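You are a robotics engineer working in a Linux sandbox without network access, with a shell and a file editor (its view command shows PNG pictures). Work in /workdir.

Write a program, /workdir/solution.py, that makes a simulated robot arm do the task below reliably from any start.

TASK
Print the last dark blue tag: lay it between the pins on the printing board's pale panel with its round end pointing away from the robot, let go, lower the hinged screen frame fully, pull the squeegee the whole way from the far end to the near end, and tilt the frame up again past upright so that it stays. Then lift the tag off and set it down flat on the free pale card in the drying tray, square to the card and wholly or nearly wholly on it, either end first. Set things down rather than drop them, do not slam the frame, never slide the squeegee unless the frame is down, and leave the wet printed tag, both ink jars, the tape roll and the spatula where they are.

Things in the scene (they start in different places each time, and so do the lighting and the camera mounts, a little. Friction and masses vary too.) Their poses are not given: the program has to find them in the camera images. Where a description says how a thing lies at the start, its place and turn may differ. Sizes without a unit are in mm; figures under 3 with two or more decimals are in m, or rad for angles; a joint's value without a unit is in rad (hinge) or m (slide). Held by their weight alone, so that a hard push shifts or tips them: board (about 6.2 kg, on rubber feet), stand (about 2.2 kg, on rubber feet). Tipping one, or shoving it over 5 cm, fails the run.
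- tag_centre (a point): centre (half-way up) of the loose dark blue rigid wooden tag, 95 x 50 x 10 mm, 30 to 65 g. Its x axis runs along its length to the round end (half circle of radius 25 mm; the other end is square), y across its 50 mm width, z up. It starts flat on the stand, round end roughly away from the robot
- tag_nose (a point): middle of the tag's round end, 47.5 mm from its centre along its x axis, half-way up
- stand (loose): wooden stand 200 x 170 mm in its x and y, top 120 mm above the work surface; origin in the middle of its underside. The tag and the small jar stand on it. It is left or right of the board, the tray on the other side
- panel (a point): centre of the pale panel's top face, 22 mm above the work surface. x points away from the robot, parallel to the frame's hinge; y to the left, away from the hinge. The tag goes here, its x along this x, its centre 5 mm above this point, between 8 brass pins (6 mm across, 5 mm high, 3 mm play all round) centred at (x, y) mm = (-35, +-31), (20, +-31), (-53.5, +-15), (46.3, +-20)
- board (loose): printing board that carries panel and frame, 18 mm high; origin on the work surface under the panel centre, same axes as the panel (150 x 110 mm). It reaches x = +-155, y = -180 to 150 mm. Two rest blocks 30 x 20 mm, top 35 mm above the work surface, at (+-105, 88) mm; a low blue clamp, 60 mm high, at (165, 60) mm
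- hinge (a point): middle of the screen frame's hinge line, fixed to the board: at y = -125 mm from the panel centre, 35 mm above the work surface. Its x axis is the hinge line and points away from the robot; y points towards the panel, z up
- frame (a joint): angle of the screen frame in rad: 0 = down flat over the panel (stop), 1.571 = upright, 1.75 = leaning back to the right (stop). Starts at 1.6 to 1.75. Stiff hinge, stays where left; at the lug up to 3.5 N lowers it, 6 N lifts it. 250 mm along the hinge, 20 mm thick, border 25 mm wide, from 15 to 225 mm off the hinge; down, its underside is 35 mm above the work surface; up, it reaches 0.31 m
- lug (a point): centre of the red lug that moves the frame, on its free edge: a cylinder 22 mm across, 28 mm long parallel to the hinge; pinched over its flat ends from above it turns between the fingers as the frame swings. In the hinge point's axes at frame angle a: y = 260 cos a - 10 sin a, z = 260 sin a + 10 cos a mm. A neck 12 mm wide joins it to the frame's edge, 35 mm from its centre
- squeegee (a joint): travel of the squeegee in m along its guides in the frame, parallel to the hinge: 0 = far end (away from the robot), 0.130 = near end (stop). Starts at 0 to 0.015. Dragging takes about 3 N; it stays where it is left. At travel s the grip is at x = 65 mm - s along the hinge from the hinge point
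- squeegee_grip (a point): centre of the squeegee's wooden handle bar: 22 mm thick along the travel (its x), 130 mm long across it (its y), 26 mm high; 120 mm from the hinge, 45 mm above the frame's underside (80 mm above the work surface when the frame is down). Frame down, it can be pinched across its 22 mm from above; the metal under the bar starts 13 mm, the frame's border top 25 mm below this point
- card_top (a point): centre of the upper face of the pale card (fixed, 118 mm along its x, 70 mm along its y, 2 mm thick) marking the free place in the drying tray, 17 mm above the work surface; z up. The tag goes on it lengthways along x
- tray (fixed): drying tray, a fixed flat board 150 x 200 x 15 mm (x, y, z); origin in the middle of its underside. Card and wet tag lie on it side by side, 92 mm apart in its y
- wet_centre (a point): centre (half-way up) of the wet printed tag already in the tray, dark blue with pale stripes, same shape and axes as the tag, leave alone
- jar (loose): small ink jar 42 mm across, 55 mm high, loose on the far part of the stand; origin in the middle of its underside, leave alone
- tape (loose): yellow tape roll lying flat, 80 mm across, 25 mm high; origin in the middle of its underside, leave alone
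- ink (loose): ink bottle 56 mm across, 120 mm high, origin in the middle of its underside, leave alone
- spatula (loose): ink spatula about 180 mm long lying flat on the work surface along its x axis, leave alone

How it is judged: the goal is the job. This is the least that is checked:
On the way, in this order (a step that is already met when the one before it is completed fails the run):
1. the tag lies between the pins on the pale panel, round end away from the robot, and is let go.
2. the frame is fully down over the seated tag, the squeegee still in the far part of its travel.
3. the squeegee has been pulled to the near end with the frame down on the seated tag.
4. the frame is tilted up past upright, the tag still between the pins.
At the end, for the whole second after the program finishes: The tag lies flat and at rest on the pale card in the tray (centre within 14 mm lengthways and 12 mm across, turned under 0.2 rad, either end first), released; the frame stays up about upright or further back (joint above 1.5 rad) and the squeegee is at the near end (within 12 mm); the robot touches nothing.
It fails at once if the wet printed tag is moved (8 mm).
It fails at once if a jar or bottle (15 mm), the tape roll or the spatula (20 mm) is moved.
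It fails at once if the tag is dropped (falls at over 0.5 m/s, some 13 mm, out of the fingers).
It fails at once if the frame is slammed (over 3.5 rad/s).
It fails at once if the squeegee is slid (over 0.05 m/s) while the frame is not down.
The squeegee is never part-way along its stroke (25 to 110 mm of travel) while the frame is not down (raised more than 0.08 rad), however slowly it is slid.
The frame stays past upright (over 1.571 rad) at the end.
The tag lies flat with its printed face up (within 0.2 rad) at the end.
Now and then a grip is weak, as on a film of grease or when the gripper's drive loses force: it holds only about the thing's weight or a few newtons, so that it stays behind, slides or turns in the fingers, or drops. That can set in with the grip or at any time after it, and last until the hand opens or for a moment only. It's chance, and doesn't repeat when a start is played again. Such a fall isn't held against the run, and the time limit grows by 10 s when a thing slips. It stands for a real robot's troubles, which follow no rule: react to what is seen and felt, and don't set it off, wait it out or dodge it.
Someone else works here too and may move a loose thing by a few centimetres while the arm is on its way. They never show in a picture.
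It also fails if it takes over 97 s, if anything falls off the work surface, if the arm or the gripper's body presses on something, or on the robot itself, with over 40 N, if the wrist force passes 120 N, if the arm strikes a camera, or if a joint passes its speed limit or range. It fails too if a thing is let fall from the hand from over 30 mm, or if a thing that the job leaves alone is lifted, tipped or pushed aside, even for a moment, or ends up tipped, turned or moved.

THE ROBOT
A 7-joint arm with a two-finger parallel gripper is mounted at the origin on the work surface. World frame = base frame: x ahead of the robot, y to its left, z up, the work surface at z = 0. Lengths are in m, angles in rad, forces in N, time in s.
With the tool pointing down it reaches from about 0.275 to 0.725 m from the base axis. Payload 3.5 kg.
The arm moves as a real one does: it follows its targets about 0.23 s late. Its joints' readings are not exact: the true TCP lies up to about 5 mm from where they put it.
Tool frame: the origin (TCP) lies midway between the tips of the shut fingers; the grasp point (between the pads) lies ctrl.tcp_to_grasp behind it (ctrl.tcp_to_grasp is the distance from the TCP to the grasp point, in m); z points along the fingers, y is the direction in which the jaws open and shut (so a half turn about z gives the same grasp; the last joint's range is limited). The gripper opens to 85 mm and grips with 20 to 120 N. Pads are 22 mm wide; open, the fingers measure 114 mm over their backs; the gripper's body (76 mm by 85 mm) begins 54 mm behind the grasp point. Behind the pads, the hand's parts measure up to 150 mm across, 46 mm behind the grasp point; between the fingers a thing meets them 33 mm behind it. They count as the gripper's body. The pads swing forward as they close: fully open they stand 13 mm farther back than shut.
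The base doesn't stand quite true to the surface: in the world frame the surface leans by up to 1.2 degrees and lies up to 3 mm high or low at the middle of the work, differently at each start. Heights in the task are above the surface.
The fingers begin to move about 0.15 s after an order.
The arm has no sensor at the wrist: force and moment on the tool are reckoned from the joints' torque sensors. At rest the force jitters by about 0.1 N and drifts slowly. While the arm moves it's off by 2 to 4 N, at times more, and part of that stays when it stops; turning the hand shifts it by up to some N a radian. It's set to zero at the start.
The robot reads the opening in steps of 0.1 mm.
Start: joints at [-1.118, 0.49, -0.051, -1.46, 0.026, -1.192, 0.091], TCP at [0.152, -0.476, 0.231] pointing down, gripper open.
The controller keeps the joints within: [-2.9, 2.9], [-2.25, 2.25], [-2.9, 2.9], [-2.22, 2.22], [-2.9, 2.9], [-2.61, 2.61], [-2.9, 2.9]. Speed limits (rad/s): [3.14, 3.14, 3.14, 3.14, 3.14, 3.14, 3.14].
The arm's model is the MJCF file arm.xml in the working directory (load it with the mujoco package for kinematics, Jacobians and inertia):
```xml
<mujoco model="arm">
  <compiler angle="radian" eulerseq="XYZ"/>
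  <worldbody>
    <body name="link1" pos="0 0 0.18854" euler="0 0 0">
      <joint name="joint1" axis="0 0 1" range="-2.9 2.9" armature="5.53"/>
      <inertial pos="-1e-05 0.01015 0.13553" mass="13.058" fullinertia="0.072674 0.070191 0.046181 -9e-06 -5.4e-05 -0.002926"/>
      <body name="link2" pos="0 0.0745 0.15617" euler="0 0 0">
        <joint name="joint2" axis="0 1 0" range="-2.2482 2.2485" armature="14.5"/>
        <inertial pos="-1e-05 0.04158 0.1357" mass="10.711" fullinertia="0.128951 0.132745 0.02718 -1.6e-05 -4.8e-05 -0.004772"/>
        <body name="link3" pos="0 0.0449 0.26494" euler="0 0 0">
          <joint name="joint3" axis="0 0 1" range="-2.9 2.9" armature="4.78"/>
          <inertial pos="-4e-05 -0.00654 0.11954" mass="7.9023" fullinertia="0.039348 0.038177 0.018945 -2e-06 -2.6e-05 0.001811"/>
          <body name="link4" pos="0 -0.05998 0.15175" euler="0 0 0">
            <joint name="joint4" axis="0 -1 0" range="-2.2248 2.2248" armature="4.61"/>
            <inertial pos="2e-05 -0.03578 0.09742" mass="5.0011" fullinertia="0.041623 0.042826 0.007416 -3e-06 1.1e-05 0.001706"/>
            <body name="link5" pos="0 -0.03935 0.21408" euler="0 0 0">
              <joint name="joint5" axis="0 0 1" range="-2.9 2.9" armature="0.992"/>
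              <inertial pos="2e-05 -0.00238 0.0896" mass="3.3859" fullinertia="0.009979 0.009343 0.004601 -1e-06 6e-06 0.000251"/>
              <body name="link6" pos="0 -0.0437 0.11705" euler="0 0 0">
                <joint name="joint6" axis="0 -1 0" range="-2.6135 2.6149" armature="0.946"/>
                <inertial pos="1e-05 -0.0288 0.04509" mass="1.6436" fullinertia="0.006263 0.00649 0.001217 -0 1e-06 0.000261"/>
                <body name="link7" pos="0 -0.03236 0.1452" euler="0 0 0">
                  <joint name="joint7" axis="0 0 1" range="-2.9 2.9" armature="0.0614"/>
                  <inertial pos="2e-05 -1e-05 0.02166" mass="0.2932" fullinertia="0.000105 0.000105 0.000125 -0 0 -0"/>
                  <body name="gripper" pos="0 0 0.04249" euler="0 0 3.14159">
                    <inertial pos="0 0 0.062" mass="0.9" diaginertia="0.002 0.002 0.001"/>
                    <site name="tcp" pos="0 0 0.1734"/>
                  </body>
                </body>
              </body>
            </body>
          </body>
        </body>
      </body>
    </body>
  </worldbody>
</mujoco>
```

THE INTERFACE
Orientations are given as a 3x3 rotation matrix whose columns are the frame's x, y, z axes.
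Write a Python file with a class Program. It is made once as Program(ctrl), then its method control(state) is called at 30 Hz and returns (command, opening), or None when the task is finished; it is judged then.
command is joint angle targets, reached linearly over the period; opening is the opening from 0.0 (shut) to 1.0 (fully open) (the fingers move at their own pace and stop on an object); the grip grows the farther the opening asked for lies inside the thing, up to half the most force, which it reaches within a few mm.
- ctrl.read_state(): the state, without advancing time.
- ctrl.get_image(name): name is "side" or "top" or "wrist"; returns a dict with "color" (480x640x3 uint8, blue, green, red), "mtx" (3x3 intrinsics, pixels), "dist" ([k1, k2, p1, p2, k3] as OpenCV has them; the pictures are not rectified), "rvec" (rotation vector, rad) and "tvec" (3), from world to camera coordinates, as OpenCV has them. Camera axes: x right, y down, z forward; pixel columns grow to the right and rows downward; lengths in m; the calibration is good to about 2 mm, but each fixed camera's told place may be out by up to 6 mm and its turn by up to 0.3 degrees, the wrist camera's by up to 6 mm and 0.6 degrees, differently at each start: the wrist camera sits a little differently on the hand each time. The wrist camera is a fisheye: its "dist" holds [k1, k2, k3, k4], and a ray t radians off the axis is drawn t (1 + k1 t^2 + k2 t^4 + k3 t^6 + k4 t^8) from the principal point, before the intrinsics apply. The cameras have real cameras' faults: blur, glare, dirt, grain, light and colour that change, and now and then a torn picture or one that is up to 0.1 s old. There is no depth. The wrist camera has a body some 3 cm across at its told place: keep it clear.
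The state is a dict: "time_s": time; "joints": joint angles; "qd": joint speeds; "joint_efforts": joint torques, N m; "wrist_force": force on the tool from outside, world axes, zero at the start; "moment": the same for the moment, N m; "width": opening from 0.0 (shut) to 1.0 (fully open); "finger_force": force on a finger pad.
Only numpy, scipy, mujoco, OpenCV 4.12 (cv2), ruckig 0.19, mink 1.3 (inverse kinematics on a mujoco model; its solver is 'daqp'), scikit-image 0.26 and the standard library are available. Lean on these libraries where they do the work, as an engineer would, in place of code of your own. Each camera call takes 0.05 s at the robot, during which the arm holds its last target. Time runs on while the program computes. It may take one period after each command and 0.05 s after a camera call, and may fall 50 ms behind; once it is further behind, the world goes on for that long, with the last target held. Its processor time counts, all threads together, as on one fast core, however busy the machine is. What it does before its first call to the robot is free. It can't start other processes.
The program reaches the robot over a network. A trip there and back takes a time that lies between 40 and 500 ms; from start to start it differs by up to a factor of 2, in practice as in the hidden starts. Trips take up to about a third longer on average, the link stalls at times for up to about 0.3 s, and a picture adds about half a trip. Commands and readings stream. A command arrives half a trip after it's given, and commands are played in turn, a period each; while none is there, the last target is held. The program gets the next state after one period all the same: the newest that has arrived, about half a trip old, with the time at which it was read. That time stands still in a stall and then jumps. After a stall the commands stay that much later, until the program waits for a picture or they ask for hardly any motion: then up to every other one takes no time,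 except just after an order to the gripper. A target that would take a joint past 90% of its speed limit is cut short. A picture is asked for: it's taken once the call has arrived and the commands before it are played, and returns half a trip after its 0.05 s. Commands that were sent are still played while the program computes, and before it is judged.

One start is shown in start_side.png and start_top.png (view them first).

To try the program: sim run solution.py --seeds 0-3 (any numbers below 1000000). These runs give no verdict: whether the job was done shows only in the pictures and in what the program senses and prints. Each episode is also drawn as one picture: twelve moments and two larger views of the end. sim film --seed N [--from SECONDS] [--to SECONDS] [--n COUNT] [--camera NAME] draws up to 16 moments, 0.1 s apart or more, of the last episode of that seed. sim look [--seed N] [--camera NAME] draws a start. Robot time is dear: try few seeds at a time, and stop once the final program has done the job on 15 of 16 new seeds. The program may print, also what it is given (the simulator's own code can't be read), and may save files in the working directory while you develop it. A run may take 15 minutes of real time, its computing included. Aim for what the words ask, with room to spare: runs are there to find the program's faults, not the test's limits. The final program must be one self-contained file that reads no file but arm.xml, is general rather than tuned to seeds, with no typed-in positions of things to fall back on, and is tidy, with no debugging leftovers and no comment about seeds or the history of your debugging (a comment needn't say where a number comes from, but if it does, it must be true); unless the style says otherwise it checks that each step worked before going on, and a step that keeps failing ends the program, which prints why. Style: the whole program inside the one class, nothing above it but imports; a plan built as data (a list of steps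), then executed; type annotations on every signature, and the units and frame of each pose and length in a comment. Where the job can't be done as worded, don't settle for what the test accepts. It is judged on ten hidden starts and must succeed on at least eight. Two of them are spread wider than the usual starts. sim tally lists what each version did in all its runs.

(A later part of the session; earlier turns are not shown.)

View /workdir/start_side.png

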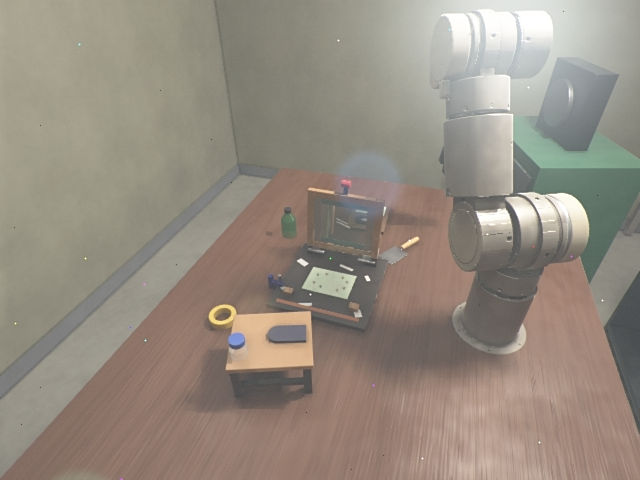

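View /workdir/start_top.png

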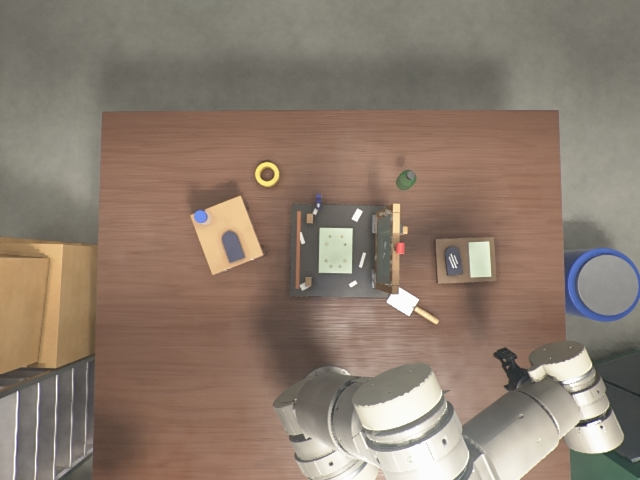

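```bash
cd /workdir; cat > solution.py <<'E'
from __future__ import annotations

from collections.abc import Callable, Generator, Sequence
from functools import partial
from itertools import product
from typing import Any, NamedTuple

import cv2
import mink
import mujoco
import numpy as np
import ruckig
from scipy.ndimage import gaussian_filter1d
from scipy.optimize import least_squares
from scipy.spatial.distance import cdist
from scipy.spatial.transform import Rotation


class Program:
    """Screen-prints a tag and lays it in the drying tray.

    Units are m, rad, s and N. A pose is (x, y, z, yaw) in the world frame unless
    its comment names another. The hand's pose is that of the TCP, pointing down;
    the "hand frame" has x towards the wrist camera, y along the jaws and z up.
    The tag's pose is that of the middle of its underside. An outline is an
    N x 2 x 3 array of short edge pieces that run anticlockwise round a thing.
    Whatever takes time is a generator that yields once per control period.
    """

    class Setback(Exception):
        """A step did not work; the message says why."""

    class Step(NamedTuple):
        name: str
        action: Callable[[], Generator]
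        back: int = 0  # how many steps to go back when it fails

    class View(NamedTuple):
        color: np.ndarray  # BGR, float32
        mtx: np.ndarray  # intrinsics, px
        dist: np.ndarray
        axes: np.ndarray  # camera axes as columns, world frame
        eye: np.ndarray  # camera centre, m, world frame

    PERIOD = 1 / 30  # s
    TRIES = 4

    # Arm and hand.
    SHOULDER_Z = -0.016  # m, world: TCP height at which the wrist is level with the shoulder
    STRETCH = 0.735  # m, longest shoulder-to-wrist distance used
    WRIST_TURN = 2.65  # rad, largest hand yaw from the arm's own direction
    HAND_RADIUS = 0.10  # m, about the tool axis, camera included
    STROKE = 0.085  # m, full opening
    LINK, LINK_INSET = 0.0575, 0.0055  # m, finger link's length and its inward lean when shut
    FINGER_ROW = 285  # px, the hand hides the wrist picture from about this row down
    # m, hand frame: silhouette of the open left pad, as measured in wrist pictures
    PAD = ((-0.0098, 0.0425, 0.042), (-0.0098, 0.0425, 0.0154), (0.0098, 0.0425, 0.0154),
           (0.0098, 0.0504, 0.0154), (0.0098, 0.0504, 0.022))

    # Tag: m, tag frame.
    TAG_LENGTH, TAG_WIDTH, TAG_HEIGHT = 0.095, 0.050, 0.010
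    TAG_GRIP_X = -0.003  # at the centre of mass, and between the side pins
    TAG_OPENING = 0.068

    # Heights above the work surface, m.
    PANEL_Z, CARD_Z, STAND_Z, JAR_TOP, BOTTLE_TOP = 0.022, 0.017, 0.120, 0.175, 0.120

    # Press. The "screen frame" is the hinge's, turned about x by the frame's angle.
    HINGE = (0.0, -0.125, 0.013)  # m, panel frame
    LUG = (0.0, 0.260, 0.010)  # m, screen frame
    LUG_LENGTH, LUG_RADIUS = 0.028, 0.011  # m
    LUG_DEPTH = 0.014  # m, TCP below the lug's centre
    BAR = (0.065, 0.120, 0.058)  # m, screen frame: middle of the squeegee bar's top, no travel
    BAR_THICKNESS, BAR_LENGTH, BAR_TRAVEL = 0.022, 0.130, 0.130  # m
    BAR_DEPTH = 0.020  # m, TCP below the bar's top
    FRAME_UP = 1.69  # rad, between upright and the back stop

    # BGR directions in which a thing may differ from what is around it.
    PALE = np.array([[0.58, 0.58, 0.58]])
    DARK = np.array([[-0.3, -0.5, -0.8]])
    BLUE = np.array([[1.2, -0.6, -0.6], [0.2, -0.7, -0.7]])

    # m, hand frame: where to look from next when glare or a bad picture hides a thing.
    VIEWPOINTS = ((0, 0, 0), (0, 0, 0), (0.05, 0, 0.02), (-0.05, 0, 0.04))

    def __init__(self, ctrl: Any) -> None:
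        cv2.setNumThreads(1)
        self.ctrl = ctrl
        self.model = mujoco.MjModel.from_xml_path("arm.xml")
        self.data = mujoco.MjData(self.model)
        self.arm = mink.Configuration(self.model)
        self.tcp_task = mink.FrameTask("tcp", "site", position_cost=1.0, orientation_cost=0.5)
        self.elbow_task = mink.PostureTask(self.model, cost=np.array([0, 0, 0.02, 0, 0, 0, 0]))
        self.elbow_task.set_target(np.zeros(7))
        self.limits = [mink.ConfigurationLimit(self.model)]
        self._build_outlines()

        self.state = ctrl.read_state()
        self.fresh = True  # whether the state is newer than the one before
        self.arm.update(self.state["joints"])
        self.target = self._hand()  # commanded hand pose
        self.opening = self.STROKE  # m, commanded
        self.mount_fits: list[tuple[np.ndarray, float]] = []
        self.mount = np.zeros(3)  # m, hand frame: the wrist camera's true minus told place

        # Poses, set by the survey and refined with the wrist camera.
        self.poses: dict[str, np.ndarray] = {}
        self.wet_y = 0.0  # m, card frame: where the wet tag lies
        self.angle = self.FRAME_UP  # rad, the frame's angle as last known
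        self.held = np.zeros(5)  # the held tag's (x, y, z, yaw, pitch), m and rad, hand frame
        self.tag_lost = False

        self.plan = [
            self.Step("survey the bench", self._survey),
            self.Step("pick up the blank tag", self._pick_tag),
            self.Step("seat the tag between the pins", self._seat_tag, back=1),
            self.Step("lower the frame", self._lower_frame),
            self.Step("pull the squeegee", self._pull_squeegee),
            self.Step("raise the frame", self._raise_frame),
            self.Step("pick up the printed tag", self._pick_tag),
            self.Step("lay the tag on the card", self._shelve_tag, back=1),
        ]
        self.run = self._execute()

    def control(self, state: dict) -> tuple[np.ndarray, float] | None:
        self.fresh = state["time_s"] > self.state["time_s"]
        self.state = state
        try:
            next(self.run)
        except StopIteration:
            return None
        return self._joints_for(self.target), self.opening / self.STROKE

    def _execute(self) -> Generator:
        failures = [0] * len(self.plan)
        index = 0
        while index < len(self.plan):
            step = self.plan[index]
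            try:
                yield from step.action()
                index += 1
            except self.Setback as why:
                failures[index] += 1
                if failures[index] == self.TRIES:
                    print(f"Stopping: could not {step.name} in {self.TRIES} tries: {why}.")
                    return
                print(f"{self.state['time_s']:.1f} s: could not {step.name}: {why}. Trying again.")
                index -= step.back
        print("The tag is printed and lies on the card.")

    # ------------------------------------------------------------------ steps

    def _survey(self) -> Generator:
        """Finds panel, card, stand and tag in the top picture, to about a centimetre."""
        yield
        self._picture("wrist")
        view = self._picture("top")
        turns = np.arange(-0.4, 0.41, 0.05)  # rad
        grid = self._grid((0.5, 0.0, self.PANEL_Z), 0.32, 0.70, 0.003)  # all the arm can reach
        field = self._edge_field(view, grid)
        panel, panel_score = self._match(grid, field, self.outlines["board"], turns)

        beside = abs(grid[..., 1] - panel[1]) > 0.2
        trays = {y: self._match(grid, field, self._tray_outline(y, True), turns, beside)
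                 for y in (-0.092, 0.092)}  # keyed by the wet tag's y, m, card frame
        card_score, self.wet_y = max((score, y) for y, (_, score) in trays.items())
        card = np.r_[trays[self.wet_y][0][:2], self.CARD_Z, trays[self.wet_y][0][3]]
        self.outlines["card"] = self._tray_outline(self.wet_y, False)

        across = panel[1] + 0.43 * np.sign(panel[1] - card[1])  # m, world y: the other side
        grid = self._grid((0.5, across, self.STAND_Z), 0.32, 0.30, 0.003)
        stand, stand_score = self._match(grid, self._edge_field(view, grid),
                                         self.outlines["stand"], np.arange(-1.0, 1.01, 0.05))
        grid = self._grid(stand[:3] + (0, 0, self.TAG_HEIGHT), 0.13, 0.13, 0.002)
        tag, tag_score = self._match(grid, self._edge_field(view, grid), self.outlines["tag"],
                                     np.arange(-1.6, 1.61, 0.07), self._near(grid, stand, 0.085))
        tag[2] = self.STAND_Z
        if min(panel_score, card_score, stand_score, tag_score) < 0.33:
            raise self.Setback("the top picture does not show board, tray, stand and tag")
        self.poses = {"panel": panel, "card": card, "stand": stand, "tag": tag}

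    def _pick_tag(self) -> Generator:
        """Pinches the tag across its width, fingertips just clear of what it lies on."""
        self.opening = self.STROKE
        if self.tag_lost:
            yield from self._search_for_tag()
        self.tag_lost = True
        yield from self._travel(self._at(self._tag_grasp(), x=-0.055, z=0.075))
        yield from self._look(self._see_tag, "the tag")
        for _ in range(self.TRIES):
            yield from self._move(self._at(self._tag_grasp(), z=0.022))
            yield from self._look(self._see_tag, "the tag")
            if self._near(self.target, self._tag_grasp(), 0.008):
                break
        self.tag_lost = False

        self.opening = self.TAG_OPENING
        tips = self._tip_height(self.TAG_OPENING)
        above = self.target.copy()
        if not ((yield from self._approach(self._at(self._tag_grasp(), z=0.007 - tips)))
                and (yield from self._feel((0, 0, -1), 0.018))):
            yield from self._move(above)
            raise self.Setback("the fingertips did not find the surface beside the tag")
        self.poses["tag"][2] = self.target[2] + tips
        yield from self._move(self._at(self.target, z=tips - self._tip_height(self.TAG_WIDTH) + 0.0012))
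        yield from self._grip(0.0)
        self.held = np.array([-self.TAG_GRIP_X, 0, self.poses["tag"][2] - self.target[2], 0, 0])
        if self._holds_tag():
            yield from self._move(self._at(self.target, z=0.012), speed=0.06)
            yield from self._settle()
        if not self._holds_tag():
            yield from self._grip(self.TAG_OPENING)
            yield from self._move(above)
            raise self.Setback("the tag did not come up with the fingers")

    def _seat_tag(self) -> Generator:
        offset, proud = yield from self._put_tag("panel")
        worst = max(abs(offset[0]), abs(offset[1]) + 0.035 * abs(offset[3]))  # m, at the pins
        if worst > (0.0022 if proud > 0.003 else 0.0038):
            raise self.Setback("the tag rests on the pins")

    def _shelve_tag(self) -> Generator:
        offset, _ = yield from self._put_tag("card")
        if max(abs(offset[:2])) > 0.008 or abs(offset[3]) > 0.1:
            raise self.Setback("the tag is not square on the card")

    def _lower_frame(self) -> Generator:
        yield from self._grip_lug()
        stopped = (yield from self._swing(0.025)) and (yield from self._feel((0, 0, -1), 0.014, 6.0))
        yield from self._release_lug()
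        if not stopped or self.angle > 0.04:
            raise self.Setback("the frame did not come down on its rests")
        self.angle = 0.0

    def _pull_squeegee(self) -> Generator:
        bar = yield from self._look(self._see_bar, "the squeegee")
        grasp = self._at(bar, z=-self.BAR_DEPTH, yaw=-np.pi / 2)
        self.opening = 0.055
        yield from self._move(self._at(grasp, z=0.04))
        if (yield from self._approach(grasp)) and (yield from self._pinch(self.BAR_THICKNESS)):
            towards = self._at(bar, x=-1.0) - bar  # unit step to the near end, world frame
            left = self.BAR_TRAVEL - self._bar_travel(bar)  # m
            if (yield from self._approach(grasp + towards * (left - 0.004), 0.07, 30.0)):
                yield from self._feel(towards[:3], 0.014, 6.0)
        yield from self._grip(0.055)
        overlook = self._lug_overlook()
        yield from self._move(np.r_[self.target[:2], overlook[2:]], overlook)
        bar = yield from self._look(self._see_bar, "the squeegee")
        if self._bar_travel(bar) < self.BAR_TRAVEL - 0.006:
            raise self.Setback("the squeegee stopped short of the near end")

    def _raise_frame(self) -> Generator:
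        yield from self._grip_lug()
        yield from self._swing(self.FRAME_UP)
        yield from self._release_lug()
        if self.angle < 1.62:
            raise self.Setback("the frame is not past upright")

    # ------------------------------------------------------- handling the tag

    def _tag_grasp(self) -> np.ndarray:
        """Hand pose over the tag's grip point, level with its underside, camera at the nose."""
        grasp = self._at(self.poses["tag"], x=self.TAG_GRIP_X)
        bearing = np.arctan2(grasp[1], grasp[0])
        grasp[3] = bearing + np.clip(self._wrap(grasp[3] - bearing), -self.WRIST_TURN, self.WRIST_TURN)
        return grasp

    def _holds_tag(self) -> bool:
        return abs(self._width() - self.TAG_WIDTH) < 0.005

    def _check_hold(self) -> None:
        if not self._holds_tag():
            self.poses["tag"], self.tag_lost = self._hand(), True
            raise self.Setback("the tag slipped out of the fingers")

    def _put_tag(self, place: str) -> Generator[None, None, tuple[np.ndarray, float]]:
        """Sets the held tag down in the middle of the panel or the card, and lets go.

        Returns the tag's pose in the frame of that place, and how much higher than
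        expected (m) it touched down.
        """
        see_place = partial(self._see_place, place)
        yield from self._travel(self._at(self.poses[place], x=-0.10, z=0.085), self._check_hold)
        yield from self._look(see_place, f"the {place}")
        for _ in range(self.TRIES):
            yield from self._move(self._tag_over(place, 0.018), watch=self._check_hold)
            self._see_held_tag((yield from self._look(see_place, f"the {place}")))
            if self._near(self.target, self._tag_over(place, 0.0), 0.005):
                break
        self._check_hold()
        if (yield from self._approach(self._tag_over(place, 0.007))):
            yield from self._feel((0, 0, -1), 0.016)
        proud = self.target[2] - self._tag_over(place, 0.0)[2]
        yield from self._grip(self.TAG_OPENING)

        self.poses["tag"], self.tag_lost = self.poses[place].copy(), True
        yield from self._move(self._at(self.target, z=0.06), self._at(self.poses[place], x=-0.05, z=0.09))
        yield from self._look(see_place, f"the {place}")
        yield from self._look(partial(self._see_tag, level=self.poses[place][2]), "the tag")
        self.tag_lost = False
        return self._within(self.poses[place], self.poses["tag"]), proud

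    def _tag_over(self, place: str, gap: float) -> np.ndarray:
        """Hand pose that holds the tag's lowest point `gap` (m) above the middle of a place."""
        x, y, z, _, pitch = self.held
        return self._at(self.poses[place], -x, -y, gap - z + abs(np.sin(pitch)) * self.TAG_LENGTH / 2)

    def _search_for_tag(self) -> Generator:
        """Looks for a fallen tag from above: where it was last, then over the rest of the bench."""
        for spot in [self.poses[name] for name in ("tag", "panel", "stand", "card")]:
            overlook = self._at(np.r_[spot[:2], 0.0, self.poses["panel"][3]], x=-0.06)
            overlook[2] = max(self._clearance(overlook, overlook), 0.22)
            yield from self._travel(self._reachable(overlook))
            yield from self._settle()
            if self._spot_tag(self._picture("wrist"), spot):
                return
        raise self.Setback("the tag is nowhere to be seen")

    # ----------------------------------------------------- handling the frame

    def _on_screen(self, points: Sequence | np.ndarray, angle: float) -> np.ndarray:
        """Takes points (m) from the screen frame at `angle` (rad) to the world frame."""
        tilt = Rotation.from_rotvec((angle, 0, 0)).as_matrix()
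        return self._to_world(self.poses["panel"], np.asarray(points) @ tilt.T + self.HINGE)

    def _lug_grasp(self, angle: float) -> np.ndarray:
        """Hand pose on the lug at frame `angle` (rad), camera on the hinge's side."""
        lug = np.r_[self._on_screen(self.LUG, angle), self.poses["panel"][3]]
        return self._at(lug, z=-self.LUG_DEPTH, yaw=-np.pi / 2)

    def _lug_overlook(self) -> np.ndarray:
        """Hand pose above the lug, higher when the frame is down so that all of it shows."""
        return self._at(self._lug_grasp(self.angle), z=0.05 + 0.055 * max(np.cos(self.angle), 0))

    def _angle_at_hand(self) -> float:
        """The frame's angle (rad) if the lug is between the pads."""
        _, y, z = self._within(self.poses["panel"], self._hand())[:3] - self.HINGE
        return np.arctan2(z + self.LUG_DEPTH, y) - np.arctan2(self.LUG[2], self.LUG[1])

    def _bar_travel(self, bar: np.ndarray) -> float:
        """The squeegee's travel (m) for the pose of its bar."""
        return self.BAR[0] - self._within(self.poses["panel"], bar)[0]

    def _grip_lug(self) -> Generator:
        self.opening = 0.06
        if not np.allclose(self.target, self._lug_overlook(), atol=0.02):
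            yield from self._travel(self._lug_overlook())
        grasp = yield from self._look(self._see_frame, "the frame")
        above = self._at(grasp, z=0.04)
        yield from self._move(above)
        if not ((yield from self._approach(grasp)) and (yield from self._pinch(self.LUG_LENGTH))):
            yield from self._grip(0.06)
            yield from self._move(above)
            raise self.Setback("the fingers did not close on the lug")

    def _swing(self, goal: float) -> Generator[None, None, bool]:
        """Leads the lug along its arc to frame angle `goal` (rad); False if it slips or jams."""
        start = self.angle
        lean = self.target - self._lug_grasp(start)  # m, world: the lug's offset from the ideal arc
        if start > 1.0:
            self.poses["lean"] = lean / np.sin(start)
        rest = self.state["wrist_force"].copy()
        setup = ruckig.InputParameter(1)
        setup.current_position, setup.target_position = [start], [goal]
        setup.max_velocity, setup.max_acceleration, setup.max_jerk = [0.7], [1.5], [8.0]
        profile = ruckig.Trajectory(1)
        ruckig.Ruckig(1).calculate(setup, profile)
        for time in np.arange(0, profile.duration + self.PERIOD, self.PERIOD):
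            angle = profile.at_time(time)[0][0]
            self.target = self._lug_grasp(angle) + lean + self.poses["lean"] * (np.sin(angle) - np.sin(start))
            yield
            slipped = self.state["finger_force"] < 0.2
            if slipped or np.linalg.norm(self.state["wrist_force"] - rest) > 35.0:
                self.angle = self._angle_at_hand() - 0.08 * slipped * np.sign(goal - start)
                return False
        yield from self._settle()
        self.angle = goal
        return True

    def _release_lug(self) -> Generator:
        yield from self._grip(0.06)
        yield from self._move(self._at(self.target, z=0.05), self._lug_overlook())
        yield from self._look(self._see_frame, "the frame")

    # ----------------------------------------------------------------- motion

    def _hand(self) -> np.ndarray:
        """The hand's pose according to the joint readings."""
        self.data.qpos[:] = self.state["joints"]
        mujoco.mj_kinematics(self.model, self.data)
        tcp = self.data.site("tcp")
        return np.r_[tcp.xpos, np.arctan2(tcp.xmat[3], tcp.xmat[0])]

    def _joints_for(self, pose: np.ndarray) -> np.ndarray:
        down = mink.SO3.from_z_radians(pose[3]) @ mink.SO3.from_x_radians(np.pi)
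        self.tcp_task.set_target(mink.SE3.from_rotation_and_translation(down, pose[:3]))
        for _ in range(3):
            step = mink.solve_ik(self.arm, [self.tcp_task, self.elbow_task], 1.0, "daqp",
                                 damping=1e-4, limits=self.limits)
            self.arm.integrate_inplace(step, 1.0)
        return self.arm.q

    def _reachable(self, pose: np.ndarray, spare: float = 0.02) -> np.ndarray:
        """The hand pose, drawn in towards the base until `spare` (m) of stretch is left."""
        reach = np.sqrt((self.STRETCH - spare) ** 2 - (pose[2] - self.SHOULDER_Z) ** 2)
        return np.r_[pose[:2] * min(1.0, reach / np.hypot(*pose[:2])), pose[2:]]

    def _clearance(self, start: np.ndarray, goal: np.ndarray) -> float:
        """TCP height (m, world) at which the hand clears everything between two poses."""
        screen = self._on_screen(list(product(np.linspace(-0.125, 0.125, 5),
                                              np.linspace(0.0, 0.275, 6), (0.0, 0.02))), self.angle)
        stand = self._to_world(self.poses["stand"], self.outlines["stand"][:, 0])
        stand[:, 2] = self.JAR_TOP
        tops = np.vstack([screen, stand])
        close = cdist(tops[:, :2], np.linspace(start[:2], goal[:2], 30)).min(axis=1) < self.HAND_RADIUS
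        return tops[close, 2].max(initial=self.BOTTLE_TOP) + 0.028

    def _travel(self, goal: np.ndarray, watch: Callable[[], None] | None = None) -> Generator:
        """Goes up, over whatever is in the way, and down to the hand pose `goal`."""
        ends = [self.target, goal]
        height = max(self._clearance(*ends), self.target[2], goal[2])
        vias = [self._reachable(np.r_[end[:2], height, end[3]]) for end in ends]
        yield from self._move(*vias, self._reachable(goal, 0.0), watch=watch)

    def _move(self, *goals: np.ndarray, speed: float = 0.55,
              watch: Callable[[], None] | None = None) -> Generator:
        """Moves through hand poses at up to `speed` (m/s per axis), rounding the corners.

        If `watch` raises a setback, the hand brakes before that is passed on.
        """
        planner = ruckig.Ruckig(4, self.PERIOD)
        setup, sample = ruckig.InputParameter(4), ruckig.OutputParameter(4)
        setup.current_position = self.target.tolist()
        setup.max_velocity = [speed] * 3 + [1.8]
        setup.max_acceleration = [1.6] * 3 + [6.0]
        setup.max_jerk = [12.0] * 3 + [40.0]
        setup.synchronization = ruckig.Synchronization.Phase
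        ahead, setback = list(goals), None
        while ahead:
            setup.target_position = ahead[0].tolist()
            arrived = planner.update(setup, sample) != ruckig.Result.Working
            sample.pass_to_input(setup)
            self.target = np.array(sample.new_position)
            if arrived or (len(ahead) > 1 and all(abs(self.target - ahead[0]) < (0.025, 0.025, 0.025, 0.1))):
                ahead.pop(0)
            yield
            if watch and not setback:
                try:
                    watch()
                except self.Setback as why:
                    ahead, setback = [self.target], why
                    setup.control_interface = ruckig.ControlInterface.Velocity
        if setback:
            raise setback

    def _settle(self) -> Generator:
        """Waits until the arm has caught up with its target, or has stopped short of it."""
        for tick in range(45):
            error = self._hand() - self.target
            there = np.linalg.norm(error[:3]) < 0.0015 and abs(self._wrap(error[3])) < 0.01
            if (there or tick > 18) and max(abs(self.state["qd"])) < 0.03:
                return
            yield

    def _approach(self, goal: np.ndarray, speed: float = 0.06,
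                  limit: float = 15.0) -> Generator[None, None, bool]:
        """Moves to a hand pose at `speed` (m/s); gives way and is False at a force of `limit` (N)."""
        rest = self.state["wrist_force"].copy()
        free = self.target

        def watch() -> None:
            nonlocal free
            if np.linalg.norm(self.state["wrist_force"] - rest) > limit:
                raise self.Setback("the hand met something")
            free = np.r_[self._hand()[:3], goal[3]]

        try:
            yield from self._move(goal, speed=speed, watch=watch)
            for _ in self._settle():
                yield
                watch()
        except self.Setback:
            yield from self._move(free)
            return False
        return True

    def _feel(self, direction: Sequence[float], distance: float,
              force: float = 4.0) -> Generator[None, None, bool]:
        """Creeps up to `distance` (m) in a world direction; True if `force` (N) stopped it."""
        rest = self.state["wrist_force"].copy()
        step = 0.007 * self.PERIOD  # m
        while distance > 0:
            if self.fresh:
                self.target = self.target + np.r_[direction, 0] * step
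                distance -= step
            yield
            if (rest - self.state["wrist_force"]) @ direction > force:
                self.target = self.target + np.r_[direction, 0] * ((self._hand() - self.target)[:3] @ direction)
                return True
        return False

    def _width(self) -> float:
        """The measured opening, m."""
        return self.state["width"] * self.STROKE

    def _tip_height(self, opening: float) -> float:
        """How far (m) the fingertips stand above the TCP at an opening (m)."""
        return (np.sqrt(self.LINK ** 2 - self.LINK_INSET ** 2)
                - np.sqrt(self.LINK ** 2 - (opening / 2 - self.LINK_INSET) ** 2))

    def _grip(self, opening: float) -> Generator:
        """Orders an opening (m) and waits until the fingers are there or have stopped on something."""
        self.opening = opening
        widths = [self._width()]
        for _ in range(60):
            yield
            if self.fresh:
                widths.append(self._width())
            moved = abs(widths[-1] - widths[0]) > 0.002
            if abs(widths[-1] - opening) < 0.0003 or (moved and np.ptp(widths[-4:]) < 0.00025):
                return

    def _pinch(self, size: float) -> Generator[None, None, bool]:
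        """Grips a handle `size` (m) across lightly enough for it to turn and give in the pads."""
        yield from self._grip(size - 0.0012)
        for _ in range(30):
            if self.state["finger_force"] > 12.0:
                return abs(self._width() - size) < 0.003
            self.opening -= 0.00005
            yield
        return False

    # --------------------------------------------------------- finding things

    def _picture(self, camera: str) -> Program.View:
        """Takes a picture. The first few of the open hand also serve to locate the wrist camera."""
        shot = self.ctrl.get_image(camera)
        axes = cv2.Rodrigues(np.asarray(shot["rvec"], float))[0].T
        view = self.View(shot["color"].astype(np.float32), np.asarray(shot["mtx"]),
                         np.ravel(shot["dist"]), axes, -axes @ np.ravel(shot["tvec"]))
        if camera != "wrist":
            return view
        self.state = self.ctrl.read_state()
        hand = self._hand()

        def pads(shift: np.ndarray) -> np.ndarray:
            return self._to_world(hand, self.outlines["pads"] - shift)

        if self.state["width"] > 0.995 and len(self.mount_fits) < 5:
            self.mount_fits.append(self._fit(view, pads, np.zeros(3), [0.004] * 3, self.DARK))
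            enough = max(0.5, max(quality for _, quality in self.mount_fits) - 0.1)
            good = [shift for shift, quality in self.mount_fits if quality >= enough]
            self.mount = np.median(good or [self.mount], axis=0)
        return view._replace(eye=view.eye + self._to_world(hand, self.mount) - hand[:3])

    def _look(self, see: Callable[[Program.View], Any], what: str) -> Generator[None, None, Any]:
        """Takes wrist pictures, from other spots if need be, until `see` returns something."""
        first = self.target
        for shift in self.VIEWPOINTS:
            if any(shift):
                yield from self._move(self._reachable(self._at(first, *shift), 0.0))
            yield from self._settle()
            seen = see(self._picture("wrist"))
            if seen is not None:
                return seen
        yield from self._move(first)
        raise self.Setback(f"the wrist camera does not see {what}")

    def _see_tag(self, view: Program.View, level: float | None = None) -> np.ndarray | None:
        """Updates the tag's pose from near its last one. `level` is its world z (m), if known."""
        last = self.poses["tag"]
        grid = self._grid(last[:3] + (0, 0, self.TAG_HEIGHT), 0.11, 0.11, 0.0015)
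        pose, quality = self._find_tag(view, grid, last[3] + np.arange(-0.6, 0.61, 0.06), level)
        if quality < 0.6:
            return None
        self.poses["tag"] = pose
        return pose

    def _spot_tag(self, view: Program.View, around: np.ndarray) -> bool:
        """Seeks the tag at any turn, on the stand or lower down, in a wide area round a pose."""
        turns = np.arange(-np.pi, np.pi, 0.1)
        grids = (self._grid((*around[:2], self.PANEL_Z), 0.24, 0.28, 0.0025),
                 self._grid(self.poses["stand"][:3] + (0, 0, self.TAG_HEIGHT), 0.14, 0.14, 0.0025))
        found = [self._find_tag(view, grid, turns) for grid in grids]
        pose, quality = found[np.argmax([quality for _, quality in found])]
        if quality >= 0.6:
            self.poses["tag"] = pose
        return quality >= 0.6

    def _find_tag(self, view: Program.View, grid: np.ndarray, turns: np.ndarray,
                  level: float | None = None) -> tuple[np.ndarray, float]:
        """Pose and fit quality of the best tag, the wet one aside, whose top lies in `grid`."""
        wet = self._at(self.poses["card"], y=self.wet_y)
        guess, _ = self._match(grid, self._edge_field(view, grid, self.BLUE), self.outlines["tag"],
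                               turns, ~self._near(grid, wet, 0.04))
        guess[2] = guess[2] - self.TAG_HEIGHT if level is None else level
        spread = [0.003, 0.003, 0.005 if level is None else 0.0005, 0.05]
        return self._fit(view, partial(self._tag_silhouette, view), guess, spread, self.BLUE)

    def _see_held_tag(self, view: Program.View) -> None:
        """Measures how the tag sits in the fingers; an unclear picture changes nothing."""
        hand = self._hand()

        def shape(unknowns: np.ndarray) -> np.ndarray:
            x, pitch, z, y = unknowns
            return self._tag_silhouette(view, np.r_[self._at(hand, x, y, z), pitch])[self.tag_ends]

        (x, pitch, z, y), quality = self._fit(view, shape, self.held[[0, 4, 2, 1]],
                                              [0.004, 0.1, 0.001, 0.001], self.BLUE)
        if quality > 0.55:
            self.held = np.array([x, y, z, 0, pitch] if abs(pitch) > 0.08 else [x, y, self.held[2], 0, 0])

    def _see_place(self, place: str, view: Program.View) -> Program.View | None:
        """Updates the pose of the panel or the card; returns the view if that worked."""
        last, outline = self.poses[place], self.outlines[place]
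        shape = partial(self._to_world, points=outline)
        spread = [0.004, 0.004, 0.004, 0.03]
        pose, quality = self._fit(view, shape, last, spread, self.PALE, self.FINGER_ROW)
        if quality < 0.85:
            grid = self._grid(last[:3], 0.16, 0.18, 0.002)
            guess, _ = self._match(grid, self._edge_field(view, grid, self.PALE), outline,
                                   last[3] + np.arange(-0.24, 0.25, 0.03), self._near(grid, last, 0.07))
            other, other_quality = self._fit(view, shape, guess, spread, self.PALE, self.FINGER_ROW)
            if other_quality > quality:
                pose, quality = other, other_quality
        if quality < 0.55:
            return None
        self.poses[place] = pose
        return view

    def _see_frame(self, view: Program.View) -> np.ndarray | None:
        """Updates the frame's angle from its edges; returns the hand pose that grips the lug."""
        field = self._orientations(view.color)
        along = self._at(self.poses["panel"], x=1.0) - self.poses["panel"]  # the hinge's direction
        shifts = np.arange(-0.012, 0.0121, 0.0015)  # m along the hinge
        angles = np.arange(max(self.angle - 0.25, -0.04), min(self.angle + 0.25, 1.8), 0.005)
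        scores = np.zeros((len(angles), len(shifts)))
        for row, angle in enumerate(angles):
            edges = np.vstack([self._on_screen(self.outlines["frame"], angle), self._lug_silhouette(view, angle)])
            pixels = self._project(view, edges + shifts[:, None, None, None] * along[:3])
            du, dv = np.moveaxis(pixels[:, :, 1] - pixels[:, :, 0], -1, 0)
            seen = cv2.remap(field, pixels[:, :, 0].astype(np.float32), None, cv2.INTER_LINEAR)
            agreement = (seen[..., 0] * (du * du - dv * dv) - seen[..., 1] * 2 * du * dv) / (du * du + dv * dv)
            scores[row] = agreement.mean(axis=1)
        row, column = np.unravel_index(scores.argmax(), scores.shape)
        if scores[row, column] < 0.2:
            return None
        self.angle = angles[row]
        return self._lug_grasp(self.angle) + shifts[column] * along

    def _see_bar(self, view: Program.View) -> np.ndarray | None:
        """Pose of the middle of the squeegee bar's top, the frame being down."""
        middle = np.r_[self._on_screen((0.0, *self.BAR[1:]), 0.0), self.poses["panel"][3]]
        grid = self._grid(middle[:3], 0.11, 0.10, 0.001)
        x, y, _ = np.moveaxis(self._to_world(np.r_[0, 0, 0, -middle[3]], grid - middle[:3]), -1, 0)
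        bar, score = self._match(grid, self._edge_field(view, grid, self.WOOD), self.outlines["bar"],
                                 middle[3:], (abs(x) < self.BAR_TRAVEL / 2 + 0.008) & (abs(y) < 0.004))
        return bar if score > 0.3 else None

    WOOD = np.array([[-0.8, 0.0, 1.0]])

    # ------------------------------------------------------- picture analysis

    @staticmethod
    def _project(view: Program.View, points: np.ndarray) -> np.ndarray:
        """Pixels of world points (m). The lenses' slight tangential distortion is left out."""
        rays = (points - view.eye) @ view.axes
        flat = rays[..., :2] / np.maximum(rays[..., 2:], 1e-3)
        radius = np.hypot(flat[..., :1], flat[..., 1:]) + 1e-12
        if len(view.dist) == 4:
            off_axis = np.arctan(radius)
            scale = off_axis * np.polyval([*view.dist[::-1], 1], off_axis ** 2) / radius
        else:
            scale = np.polyval([*view.dist[[4, 1, 0]], 1], radius ** 2)
        return flat * scale * np.diag(view.mtx)[:2] + view.mtx[:2, 2]

    @staticmethod
    def _sample(view: Program.View, pixels: np.ndarray) -> np.ndarray:
        return cv2.remap(view.color, pixels.astype(np.float32), None, cv2.INTER_LINEAR,
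                         borderMode=cv2.BORDER_REPLICATE)

    @staticmethod
    def _orientations(image: np.ndarray, tones: np.ndarray | None = None) -> np.ndarray:
        """Per pixel, cos and sin of twice the edge normal's angle from the row axis.

        They fade to nought where the edge is no stronger than the grain. With
        `tones`, two more channels point the way in which the first tone grows.
        """
        down, right = np.gradient(cv2.GaussianBlur(image, (0, 0), 1.0), axis=(0, 1))
        dd, rr, dr = (np.einsum("ijk,ijk->ij", *pair) for pair in ((down, down), (right, right), (down, right)))
        scale = dd + rr + 6 * np.median(dd + rr) + 20
        channels = [(dd - rr) / scale, 2 * dr / scale]
        if tones is not None:
            down, right = down @ tones[0], right @ tones[0]
            power = down ** 2 + right ** 2
            scale = np.sqrt(power + 6 * np.median(power) + 4)
            channels += [down / scale, right / scale]
        return np.dstack(channels).astype(np.float32)

    def _edge_field(self, view: Program.View, grid: np.ndarray, tones: np.ndarray | None = None) -> np.ndarray:
        """Edge orientations of the picture, redrawn on a level grid of world points."""
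        return self._orientations(self._sample(view, self._project(view, grid)), tones)

    def _match(self, grid: np.ndarray, field: np.ndarray, outline: np.ndarray, turns: np.ndarray,
               allowed: np.ndarray | bool = True) -> tuple[np.ndarray, float]:
        """Pose on the grid at which a flat outline best agrees with the edges, and a score up to 1."""
        cell = grid[1, 0, 0] - grid[0, 0, 0]  # m
        half = int(np.linalg.norm(outline, axis=2).max() / cell) + 2
        depth = field.shape[2]
        padded = np.pad(field, ((half, half), (half, half), (0, 0)))
        best, best_score = np.zeros(4), -np.inf
        for turn in turns:
            edges = self._to_world(np.r_[0, 0, 0, turn], outline)
            dx, dy, _ = (edges[:, 1] - edges[:, 0]).T
            inward = np.arctan2(dx, -dy)
            expected = np.c_[np.cos(2 * inward), np.sin(2 * inward), np.cos(inward), np.sin(inward)]
            cells = np.rint(edges[:, 0, :2] / cell).astype(int) + half
            template = np.zeros((2 * half + 1, 2 * half + 1, depth), np.float32)
            np.add.at(template, tuple(cells.T), expected[:, :depth] * 2 / depth / len(edges))
            scores = cv2.matchTemplate(padded, template, cv2.TM_CCORR) * allowed
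            peak = np.unravel_index(scores.argmax(), scores.shape)
            if scores[peak] > best_score:
                best, best_score = np.r_[grid[peak], turn], float(scores[peak])
        return best, best_score

    def _contrast(self, view: Program.View, edges: np.ndarray, steps: np.ndarray,
                  tones: np.ndarray) -> tuple[np.ndarray, np.ndarray, np.ndarray]:
        """Pixels and inward normals of an outline, and the tones' slope at `steps` (px) across it."""
        pixels, ahead = np.moveaxis(self._project(view, edges), 1, 0)
        along = (ahead - pixels) / np.linalg.norm(ahead - pixels, axis=1, keepdims=True)
        inward = along[:, ::-1] * (1, -1)
        across = pixels[:, None] + steps[:, None] * inward[:, None]
        profile = np.mean([self._sample(view, across + k * along[:, None]) for k in (-1.5, -0.5, 0.5, 1.5)], axis=0)
        slope = gaussian_filter1d(profile, 2.5, axis=1, order=1, mode="nearest") / (steps[1] - steps[0])
        return pixels, inward, (slope @ tones.T).max(axis=2).clip(0)

    def _fit(self, view: Program.View, shape: Callable[[np.ndarray], np.ndarray], guess: np.ndarray,
             spread: Sequence[float], tones: np.ndarray, last_row: int = 476) -> tuple[np.ndarray, float]:
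        """Adjusts the unknowns of a world outline until it lies on the picture's edges.

        `spread` says how far each may be from `guess`. The first three are searched
        on a grid, then all are refined, along with a swelling of the outline that
        takes up bloom. Returns them and the share of the outline found in place.
        """
        def misses(scaled: np.ndarray, found: np.ndarray, inward: np.ndarray) -> np.ndarray:
            drawn = self._project(view, shape(guess + scaled[:-1] * spread)[:, 0])
            return ((drawn - found) * inward).sum(axis=1) + 0.5 * scaled[-1]

        def residuals(scaled: np.ndarray, found: np.ndarray, inward: np.ndarray, weights: np.ndarray) -> np.ndarray:
            miss = misses(scaled, found, inward)
            return np.r_[weights * miss / np.sqrt(1 + (miss / 1.3) ** 2), scaled]

        steps = np.arange(-20, 20.1, 0.25)
        pixels, inward, slope = self._contrast(view, shape(guess), steps, tones)
        shown = ((pixels > 3) & (pixels < (view.color.shape[1] - 4, last_row))).all(axis=1)
        votes = gaussian_filter1d(slope / (slope + 15), 2, axis=1) * shown[:, None]
        rates = np.array([misses(unit, pixels, inward) for unit in np.eye(len(guess) + 1)[:3]])
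        ticks = np.linspace(-2, 2, 17)
        trials = np.array(list(product(ticks, ticks, ticks[::2])))
        columns = np.rint((trials @ rates - steps[0]) / 0.25).astype(int).clip(0, len(steps) - 1)
        totals = votes[np.arange(len(votes)), columns].sum(axis=1) * (1 - 0.01 * (trials ** 2).sum(axis=1))
        scaled = np.r_[trials[totals.argmax()], np.zeros(len(guess) - 2)]

        steps = np.arange(-6, 6.1, 0.25)
        for reach in (4.0, 2.5, 2.5):  # px
            pixels, inward, slope = self._contrast(view, shape(guess + scaled[:-1] * spread), steps, tones)
            peaks = (slope >= np.roll(slope, 1, axis=1)) & (slope > np.roll(slope, -1, axis=1))
            strength = slope * peaks * (abs(steps) <= reach) * np.exp(-0.5 * (steps / reach) ** 2)
            found = pixels + steps[strength.argmax(axis=1), None] * inward
            weights = np.clip((strength.max(axis=1) - 2) / 10, 0, 1) * shown
            scaled = least_squares(residuals, scaled, args=(found, inward, weights),
                                   method="lm", ftol=1e-4, max_nfev=60).x
        in_place = (abs(misses(scaled, found, inward)) < 1.2) & (weights > 0.15)
        return guess + scaled[:-1] * spread, in_place.sum() / max(shown.sum(), len(shown) / 3)

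    # --------------------------------------------------------------- geometry

    def _build_outlines(self) -> None:
        """Outlines (m), each in the frame of its own thing; the pads' is in the hand frame."""
        radius = self.TAG_WIDTH / 2
        tail, arc = -self.TAG_LENGTH / 2, self.TAG_LENGTH / 2 - radius
        nose = [(arc + radius * np.cos(a), radius * np.sin(a), 0) for a in np.linspace(-np.pi / 2, np.pi / 2, 25)]
        tag = self._chain([(tail, radius, 0), (tail, -radius, 0), *nose, (tail, radius, 0)], 0.003)
        self.tag_ends = (tag[:, 0, 0] < tail + 1e-4) | (tag[:, 0, 0] > 0.015)  # clear of the pads
        panel = self._rectangle(0.150, 0.110)
        pad = np.array(self.PAD)
        self.outlines = {
            "tag": tag,
            "panel": panel,
            "board": np.vstack([panel, self._rectangle(0.310, 0.330, (0, -0.015, 0), 0.02)]),
            "stand": self._rectangle(0.200, 0.170),
            "bar": self._rectangle(self.BAR_THICKNESS, self.BAR_LENGTH, step=0.002),
            "pads": np.vstack([self._chain(pad, 0.0012), self._chain(pad[::-1] * (1, -1, 1), 0.0012)]),
            "frame": np.vstack([self._chain([(x, 0.1, z), (x, y, z), (-x, y, z), (-x, 0.1, z)], 0.008)
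                                for x, y, z in ((0.125, 0.225, 0), (0.125, 0.225, 0.02), (0.1, 0.2, 0.02))]
                               + [self._chain([(x, 0.225, 0), (x, 0.225, 0.02)], 0.003) for x in (-0.125, 0.125)]),
            "lug": self._rectangle(self.LUG_LENGTH, 2 * self.LUG_RADIUS, step=0.0015),
        }

    def _tray_outline(self, wet_y: float, with_wet_tag: bool) -> np.ndarray:
        """Outline (m, card frame) of card and tray, the wet tag lying at `wet_y` (m)."""
        parts = [self._rectangle(0.118, 0.070), self._rectangle(0.150, 0.200, (0, wet_y / 2, -0.002), 0.008)]
        return np.vstack(parts + [self.outlines["tag"][::2] + (0, wet_y, 0)] * with_wet_tag)

    def _tag_silhouette(self, view: Program.View, pose: np.ndarray) -> np.ndarray:
        """World outline of the tag: its lower rim where the side shows, elsewhere its upper rim."""
        lower = self._to_world(pose, self.outlines["tag"])
        upper = self._to_world(pose, self.outlines["tag"] + (0, 0, self.TAG_HEIGHT))
        along, to_eye = lower[:, 1] - lower[:, 0], view.eye - lower[:, 0]
        side_shows = along[:, 1] * to_eye[:, 0] > along[:, 0] * to_eye[:, 1]
        return np.where(side_shows[:, None, None], lower, upper)

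    def _lug_silhouette(self, view: Program.View, angle: float) -> np.ndarray:
        """World outline of the lug at frame `angle` (rad): its section that faces the camera."""
        centre, ahead = self._on_screen([self.LUG, np.add(self.LUG, (1, 0, 0))], angle)
        across = np.cross(view.eye - centre, ahead - centre)
        return centre + self.outlines["lug"][..., :2] @ [ahead - centre, across / np.linalg.norm(across)]

    @staticmethod
    def _chain(corners: Sequence | np.ndarray, step: float) -> np.ndarray:
        """Outline through corners (m), with an edge piece about every `step` (m)."""
        pieces = []
        for start, end in zip(np.array(corners[:-1], float), np.array(corners[1:], float)):
            length = np.linalg.norm(end - start)
            count = max(1, round(length / step))
            points = start + np.outer((np.arange(count) + 0.5) / count, end - start)
            pieces.append(np.stack([points, points + (end - start) * 0.001 / length], axis=1))
        return np.vstack(pieces)

    def _rectangle(self, length: float, width: float, centre: Sequence[float] = (0, 0, 0),
                   step: float = 0.004) -> np.ndarray:
        """Level outline, `length` (m) along x and `width` (m) along y."""
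        signs = np.array([(1, 1, 0), (-1, 1, 0), (-1, -1, 0), (1, -1, 0), (1, 1, 0)])
        return self._chain(signs * (length / 2, width / 2, 0) + centre, step)

    @staticmethod
    def _grid(centre: Sequence[float], half_x: float, half_y: float, cell: float) -> np.ndarray:
        """Level grid of world points (m) round a centre, x down the rows and y along them."""
        x, y = np.mgrid[-half_x:half_x:cell, -half_y:half_y:cell]
        return np.dstack([x, y, np.zeros_like(x)]) + centre

    @staticmethod
    def _to_world(pose: np.ndarray, points: np.ndarray) -> np.ndarray:
        """Takes points (m) from a pose's frame to the world's; a fifth pose entry is a pitch (rad)."""
        turn = Rotation.from_euler("ZY", (pose[3], pose[4] if len(pose) > 4 else 0.0))
        return points @ turn.as_matrix().T + pose[:3]

    def _at(self, pose: np.ndarray, x: float = 0.0, y: float = 0.0, z: float = 0.0,
            yaw: float = 0.0) -> np.ndarray:
        """A pose shifted (m) and turned (rad) in its own frame."""
        return np.r_[self._to_world(pose, np.array([x, y, z])), pose[3] + yaw]

    def _within(self, frame: np.ndarray, pose: np.ndarray) -> np.ndarray:
        """A world pose, expressed in the frame of another."""
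        shift = self._to_world(np.r_[0, 0, 0, -frame[3]], pose[:3] - frame[:3])
        return np.r_[shift, self._wrap(pose[3] - frame[3])]

    @staticmethod
    def _near(points: np.ndarray, centre: np.ndarray, radius: float) -> np.ndarray:
        """Whether world points lie within `radius` (m) of a centre, seen from above."""
        return np.linalg.norm(points[..., :2] - centre[:2], axis=-1) < radius

    @staticmethod
    def _wrap(angle: float) -> float:
        return (angle + np.pi) % (2 * np.pi) - np.pi
E
cat > dev/hooks.py <<'E'

import pickle,os,time as _time
Real=Program
class Program(Real):
    def __init__(s,ctrl):
        np.set_printoptions(precision=1,suppress=True,linewidth=200)
        s.log=[];s.views=[];s.lines=[];s.calls=[]
        Real.__init__(s,ctrl)
        s.plan=[st._replace(action=partial(s.wrap,st)) for st in s.plan]
    def say(s,*a): s.lines.append(f"{s.state['time_s']:.1f} "+' '.join(str(x) for x in a))
    def wrap(s,st):
        s.say('==',st.name); n=len(s.log)
        try: yield from st.action()
        except Real.Setback as e: s.say('!!',e); raise
        finally:
            F=np.array([l[0]['wrist_force'] for l in s.log[n-1:]]); s.say('peakF',abs(F-F[0]).max(0))
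    def control(s,st):
        s.log.append((st,s.target.copy(),s.opening))
        try: r=Real.control(s,st)
        except Exception: s.dump(); raise
        if r is None or len(s.log)%60==0: s.dump(r is None)
        return r
    def dump(s,full=True):
        if not s.poses: return
        if not hasattr(s,'key'): s.key=f"/workdir/dev/runs/{abs(int(s.poses['stand'][1]*1000))}_{int(s.poses['stand'][0]*1000)}"; print(s.key); s.nv=0; open(s.key+'.views','wb')
        open(s.key+'.txt','w').write('\n'.join(s.lines)+'\n')
        with open(s.key+'.views','ab') as f:
            for v in s.views[s.nv:]: pickle.dump(v,f)
        s.nv=len(s.views)
        if full: pickle.dump(s.log,open(s.key+'.log','wb')); print(*[l for l in s.lines if 'put' in l],sep='\n')
    def _picture(s,c):
        v=Real._picture(s,c); s.views.append(dict(v=(v.color.astype(np.uint8),*v[1:]),t=s.state['time_s'],poses={k:p.copy() for k,p in s.poses.items()},angle=s.angle,held=s.held.copy(),state=s.state,wet_y=s.wet_y)); return v
    def _fit(s,view,shape,*a,**k):
        p,q=Real._fit(s,view,shape,*a,**k); s.say(f'  v{len(s.views)-1} fit',getattr(shape,'func',shape).__name__,p*1e3,round(q,2)); return p,q
    def _match(s,*a,**k):
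        p,q=Real._match(s,*a,**k); s.say(f'  v{len(s.views)-1} match',p*1e3,round(q,2)); return p,q
    def _see_frame(s,v):
        r=Real._see_frame(s,v); s.say(f'  v{len(s.views)-1} frame',round(s.angle,3),None if r is None else (r-s._lug_grasp(s.angle))*1e3); return r
    def _see_bar(s,v):
        r=Real._see_bar(s,v); s.say('  bar',None if r is None else round(s._bar_travel(r)*1e3,1)); return r
    def _feel(s,*a,**k):
        p=s.target.copy(); r=yield from Real._feel(s,*a,**k); s.say('feel',r,(s.target-p)*1e3,s.target*1e3); return r
    def _approach(s,*a,**k):
        r=yield from Real._approach(s,*a,**k); s.say('approach',r); return r
    def _pinch(s,*a,**k):
        r=yield from Real._pinch(s,*a,**k); s.say('pinch',r,round(s._width()*1e3,1),round(s.opening*1e3,1),round(s.state['finger_force'],1)); return r
    def _swing(s,*a,**k):
        n=len(s.log);r=yield from Real._swing(s,*a,**k);F=np.array([l[0]['wrist_force'] for l in s.log[n-1:]]); g=[l[0]['finger_force'] for l in s.log[n-1:]]; s.say('swing',r,abs(F-F[0]).max(0),round(min(g),1),round(max(g),1)); return r
    def _put_tag(s,*a,**k):
        r=yield from Real._put_tag(s,*a,**k); s.say('put',a,r[0]*1e3,round(r[1]*1e3,1)); return r
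E
mkdir -p dev/runs; cat > dev/go.sh <<'E'
cd /workdir; cat solution.py dev/hooks.py > dev/dbg.py; sim run dev/dbg.py --seeds $1
E
sh dev/go.sh 1; cat dev/runs/*.txt
```

```text
seed 1: ran (71.44 s, 2.55 s of it while the program computed)
  peaks (forces smoothed over 0.04 s; joint_speed as a share of its limit): {'wrist_N': 21.19, 'joint_speed': 0.67}
  printed:
    /workdir/dev/runs/339_411
    30.4 s: could not lower the frame: the frame did not come down on its rests. Trying again.
    The tag is printed and lies on the card.
    17.3 put ('panel',) [ 3.6  0.1 -0.2  1.7] -1.9
    69.9 put ('card',) [ 3.  -0.5 -0.   6.8] 0.7
seed 1 drawn, picture: /workdir/pics/film_5_1.png
1 run
0.0 == survey the bench
0.2   v-1 fit pads [ 4.1 -5.  -0.5] 0.9
0.2   v1 match [ 513.   53.   22. -100.] 0.82
0.2   v1 match [ 456. -322.   22.  150.] 0.83
0.2   v1 match [ 456. -322.   22.  100.] 0.51
0.2   v1 match [ 411.  339.  120. -150.] 0.93
0.2   v1 match [399. 361. 130. 150.] 0.84
0.2 peakF [0. 0. 0.]
0.2 == pick up the blank tag
4.1   v1 fit pads [ 4.3 -4.8 -0.9] 1.0
4.1   v2 match [406. 353. 130. 150.] 0.89
4.1   v2 fit _tag_silhouette [405.7 352.8 123.  134.4] 0.99
5.5   v2 fit pads [ 4.2 -5.3 -1.8] 0.94
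5.5   v3 match [405.2 352.3 133.  134.4] 0.76
5.5   v3 fit _tag_silhouette [403.1 352.1 120.6 133.8] 0.93
6.6 approach True
7.4 feel True [ 0.   0.  -3.3  0. ] [400.1 351.7 117.  133.8]
8.8 peakF [ 3.4  7.4 17.8]
8.8 == seat the tag between the pins
11.4   v4 fit _to_world [511.4  44.5  25.2 -85.6] 0.55
11.4   v4 match [ 523.   43.   22. -100.] 0.96
11.4   v4 fit _to_world [523.4  43.3  24.3 -85.2] 1.0
13.0   v5 fit _to_world [524.   43.5  25.9 -87.8] 1.0
13.0   v5 fit shape [  3.7 -28.4   1.8   0.2] 0.96
13.6 approach True
15.2 feel True [ 0.   0.  -8.9  0. ] [520.3  43.6  22.  -87.8]
17.2   v6 fit _to_world [523.2  43.2  27.3 -86.4] 1.0
17.3   v7 match [526.5  43.   35.9 -87.8] 0.89
17.3   v7 fit _tag_silhouette [526.8  42.9  27.  -84.7] 0.94
17.3 put ('panel',) [ 3.6  0.1 -0.2  1.7] -1.9
17.3 peakF [ 5.2  3.7 23.6]
17.3 == lower the frame
20.2   v8 frame 1.73 [ 3.  -0.3  0.   0. ]
21.8 approach True
22.4 pinch True 27.4 26.8 26.5
26.1 swing True [ 5.3 10.   8. ] 26.5 31.1
28.2 feel False [  0.   0. -14.   0.] [  534.9   177.3    28.8 -1657.2]
30.4   v9 frame -0.005 [ 1.5 -0.1  0.   0. ]
30.4 !! the frame did not come down on its rests
30.4 peakF [ 4.5 13.3 14. ]
30.4 == lower the frame
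30.6   v10 frame -0.01 [ 1.5 -0.1  0.   0. ]
32.4 approach True
33.0 pinch True 27.4 26.8 27.1
34.2 swing True [ 8.2  1.7 13.4] 26.6 27.1
34.9 feel True [ 0.   0.  -2.1  0. ] [  536.4   177.2    40.7 -1657.2]
36.9   v11 frame 0.015 [ 1.5 -0.1  0.   0. ]
36.9 peakF [6.6 1.8 7.2]
36.9 == pull the squeegee
37.1   v12 match [576.7  30.2  98.3 -86.4] 0.7
37.1   bar 10.5
39.0 approach True
39.6 pinch True 21.3 20.8 24.7
42.0 approach True
43.2 feel True [-2.6  0.2  0.   0. ] [  459.     40.4    78.3 -1657.2]
45.6   v13 match [461.7  42.2  98.3 -86.4] 0.74
45.6   bar 126.1
45.6 peakF [14.5 11.4  9.2]
45.6 == raise the frame
45.7   v14 frame -0.005 [ 1.5 -0.1  0.   0. ]
47.5 approach True
48.1 pinch True 27.4 26.8 27.2
51.7 swing True [ 8.8  6.7 13.2] 25.1 27.2
53.3   v15 frame 1.66 [ 4.5 -0.4  0.   0. ]
53.3 peakF [ 8.8  8.3 10.9]
53.3 == pick up the printed tag
56.3   v15 fit pads [ 4.7 -4.9  0.1] 0.87
56.3   v16 match [527.8  42.4  37.  -84.7] 0.86
56.3   v16 fit _tag_silhouette [526.3  42.9  23.6 -83. ] 0.99
57.7   v16 fit pads [ 2.6 -6.1  1.4] 0.51
57.7   v17 match [525.8  42.4  33.6 -83. ] 0.84
57.7   v17 fit _tag_silhouette [523.9  42.7  21.2 -86.8] 0.97
58.8 approach True
59.6 feel True [ 0.   0.  -3.6  0. ] [520.9  43.   17.3 -86.8]
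61.0 peakF [ 4.3  7.3 19.4]
61.0 == lay the tag on the card
64.5   v18 fit _to_world [ 459.2 -317.    18.1  131.5] 0.54
64.5   v18 match [ 462. -336.   17.  120.] 0.92
64.5   v18 fit _to_world [ 461.6 -335.6   18.4  133. ] 0.93
66.0   v19 fit _to_world [ 462.4 -335.5   19.7  132.6] 0.94
66.0   v19 fit shape [  4.  -34.6   1.8   0.2] 0.91
66.7 approach True
67.9 feel True [ 0.   0.  -6.3  0. ] [ 458.5 -336.3   18.4  132.6]
69.8   v20 fit _to_world [ 461.3 -335.6   19.7  132.5] 1.0
69.9   v21 match [ 464.9 -336.    29.7  132.6] 0.93
69.9   v21 fit _tag_silhouette [ 464.4 -335.7   19.7  139.3] 1.0
69.9 put ('card',) [ 3.  -0.5 -0.   6.8] 0.7
69.9 peakF [ 3.1  5.9 20.6]
```

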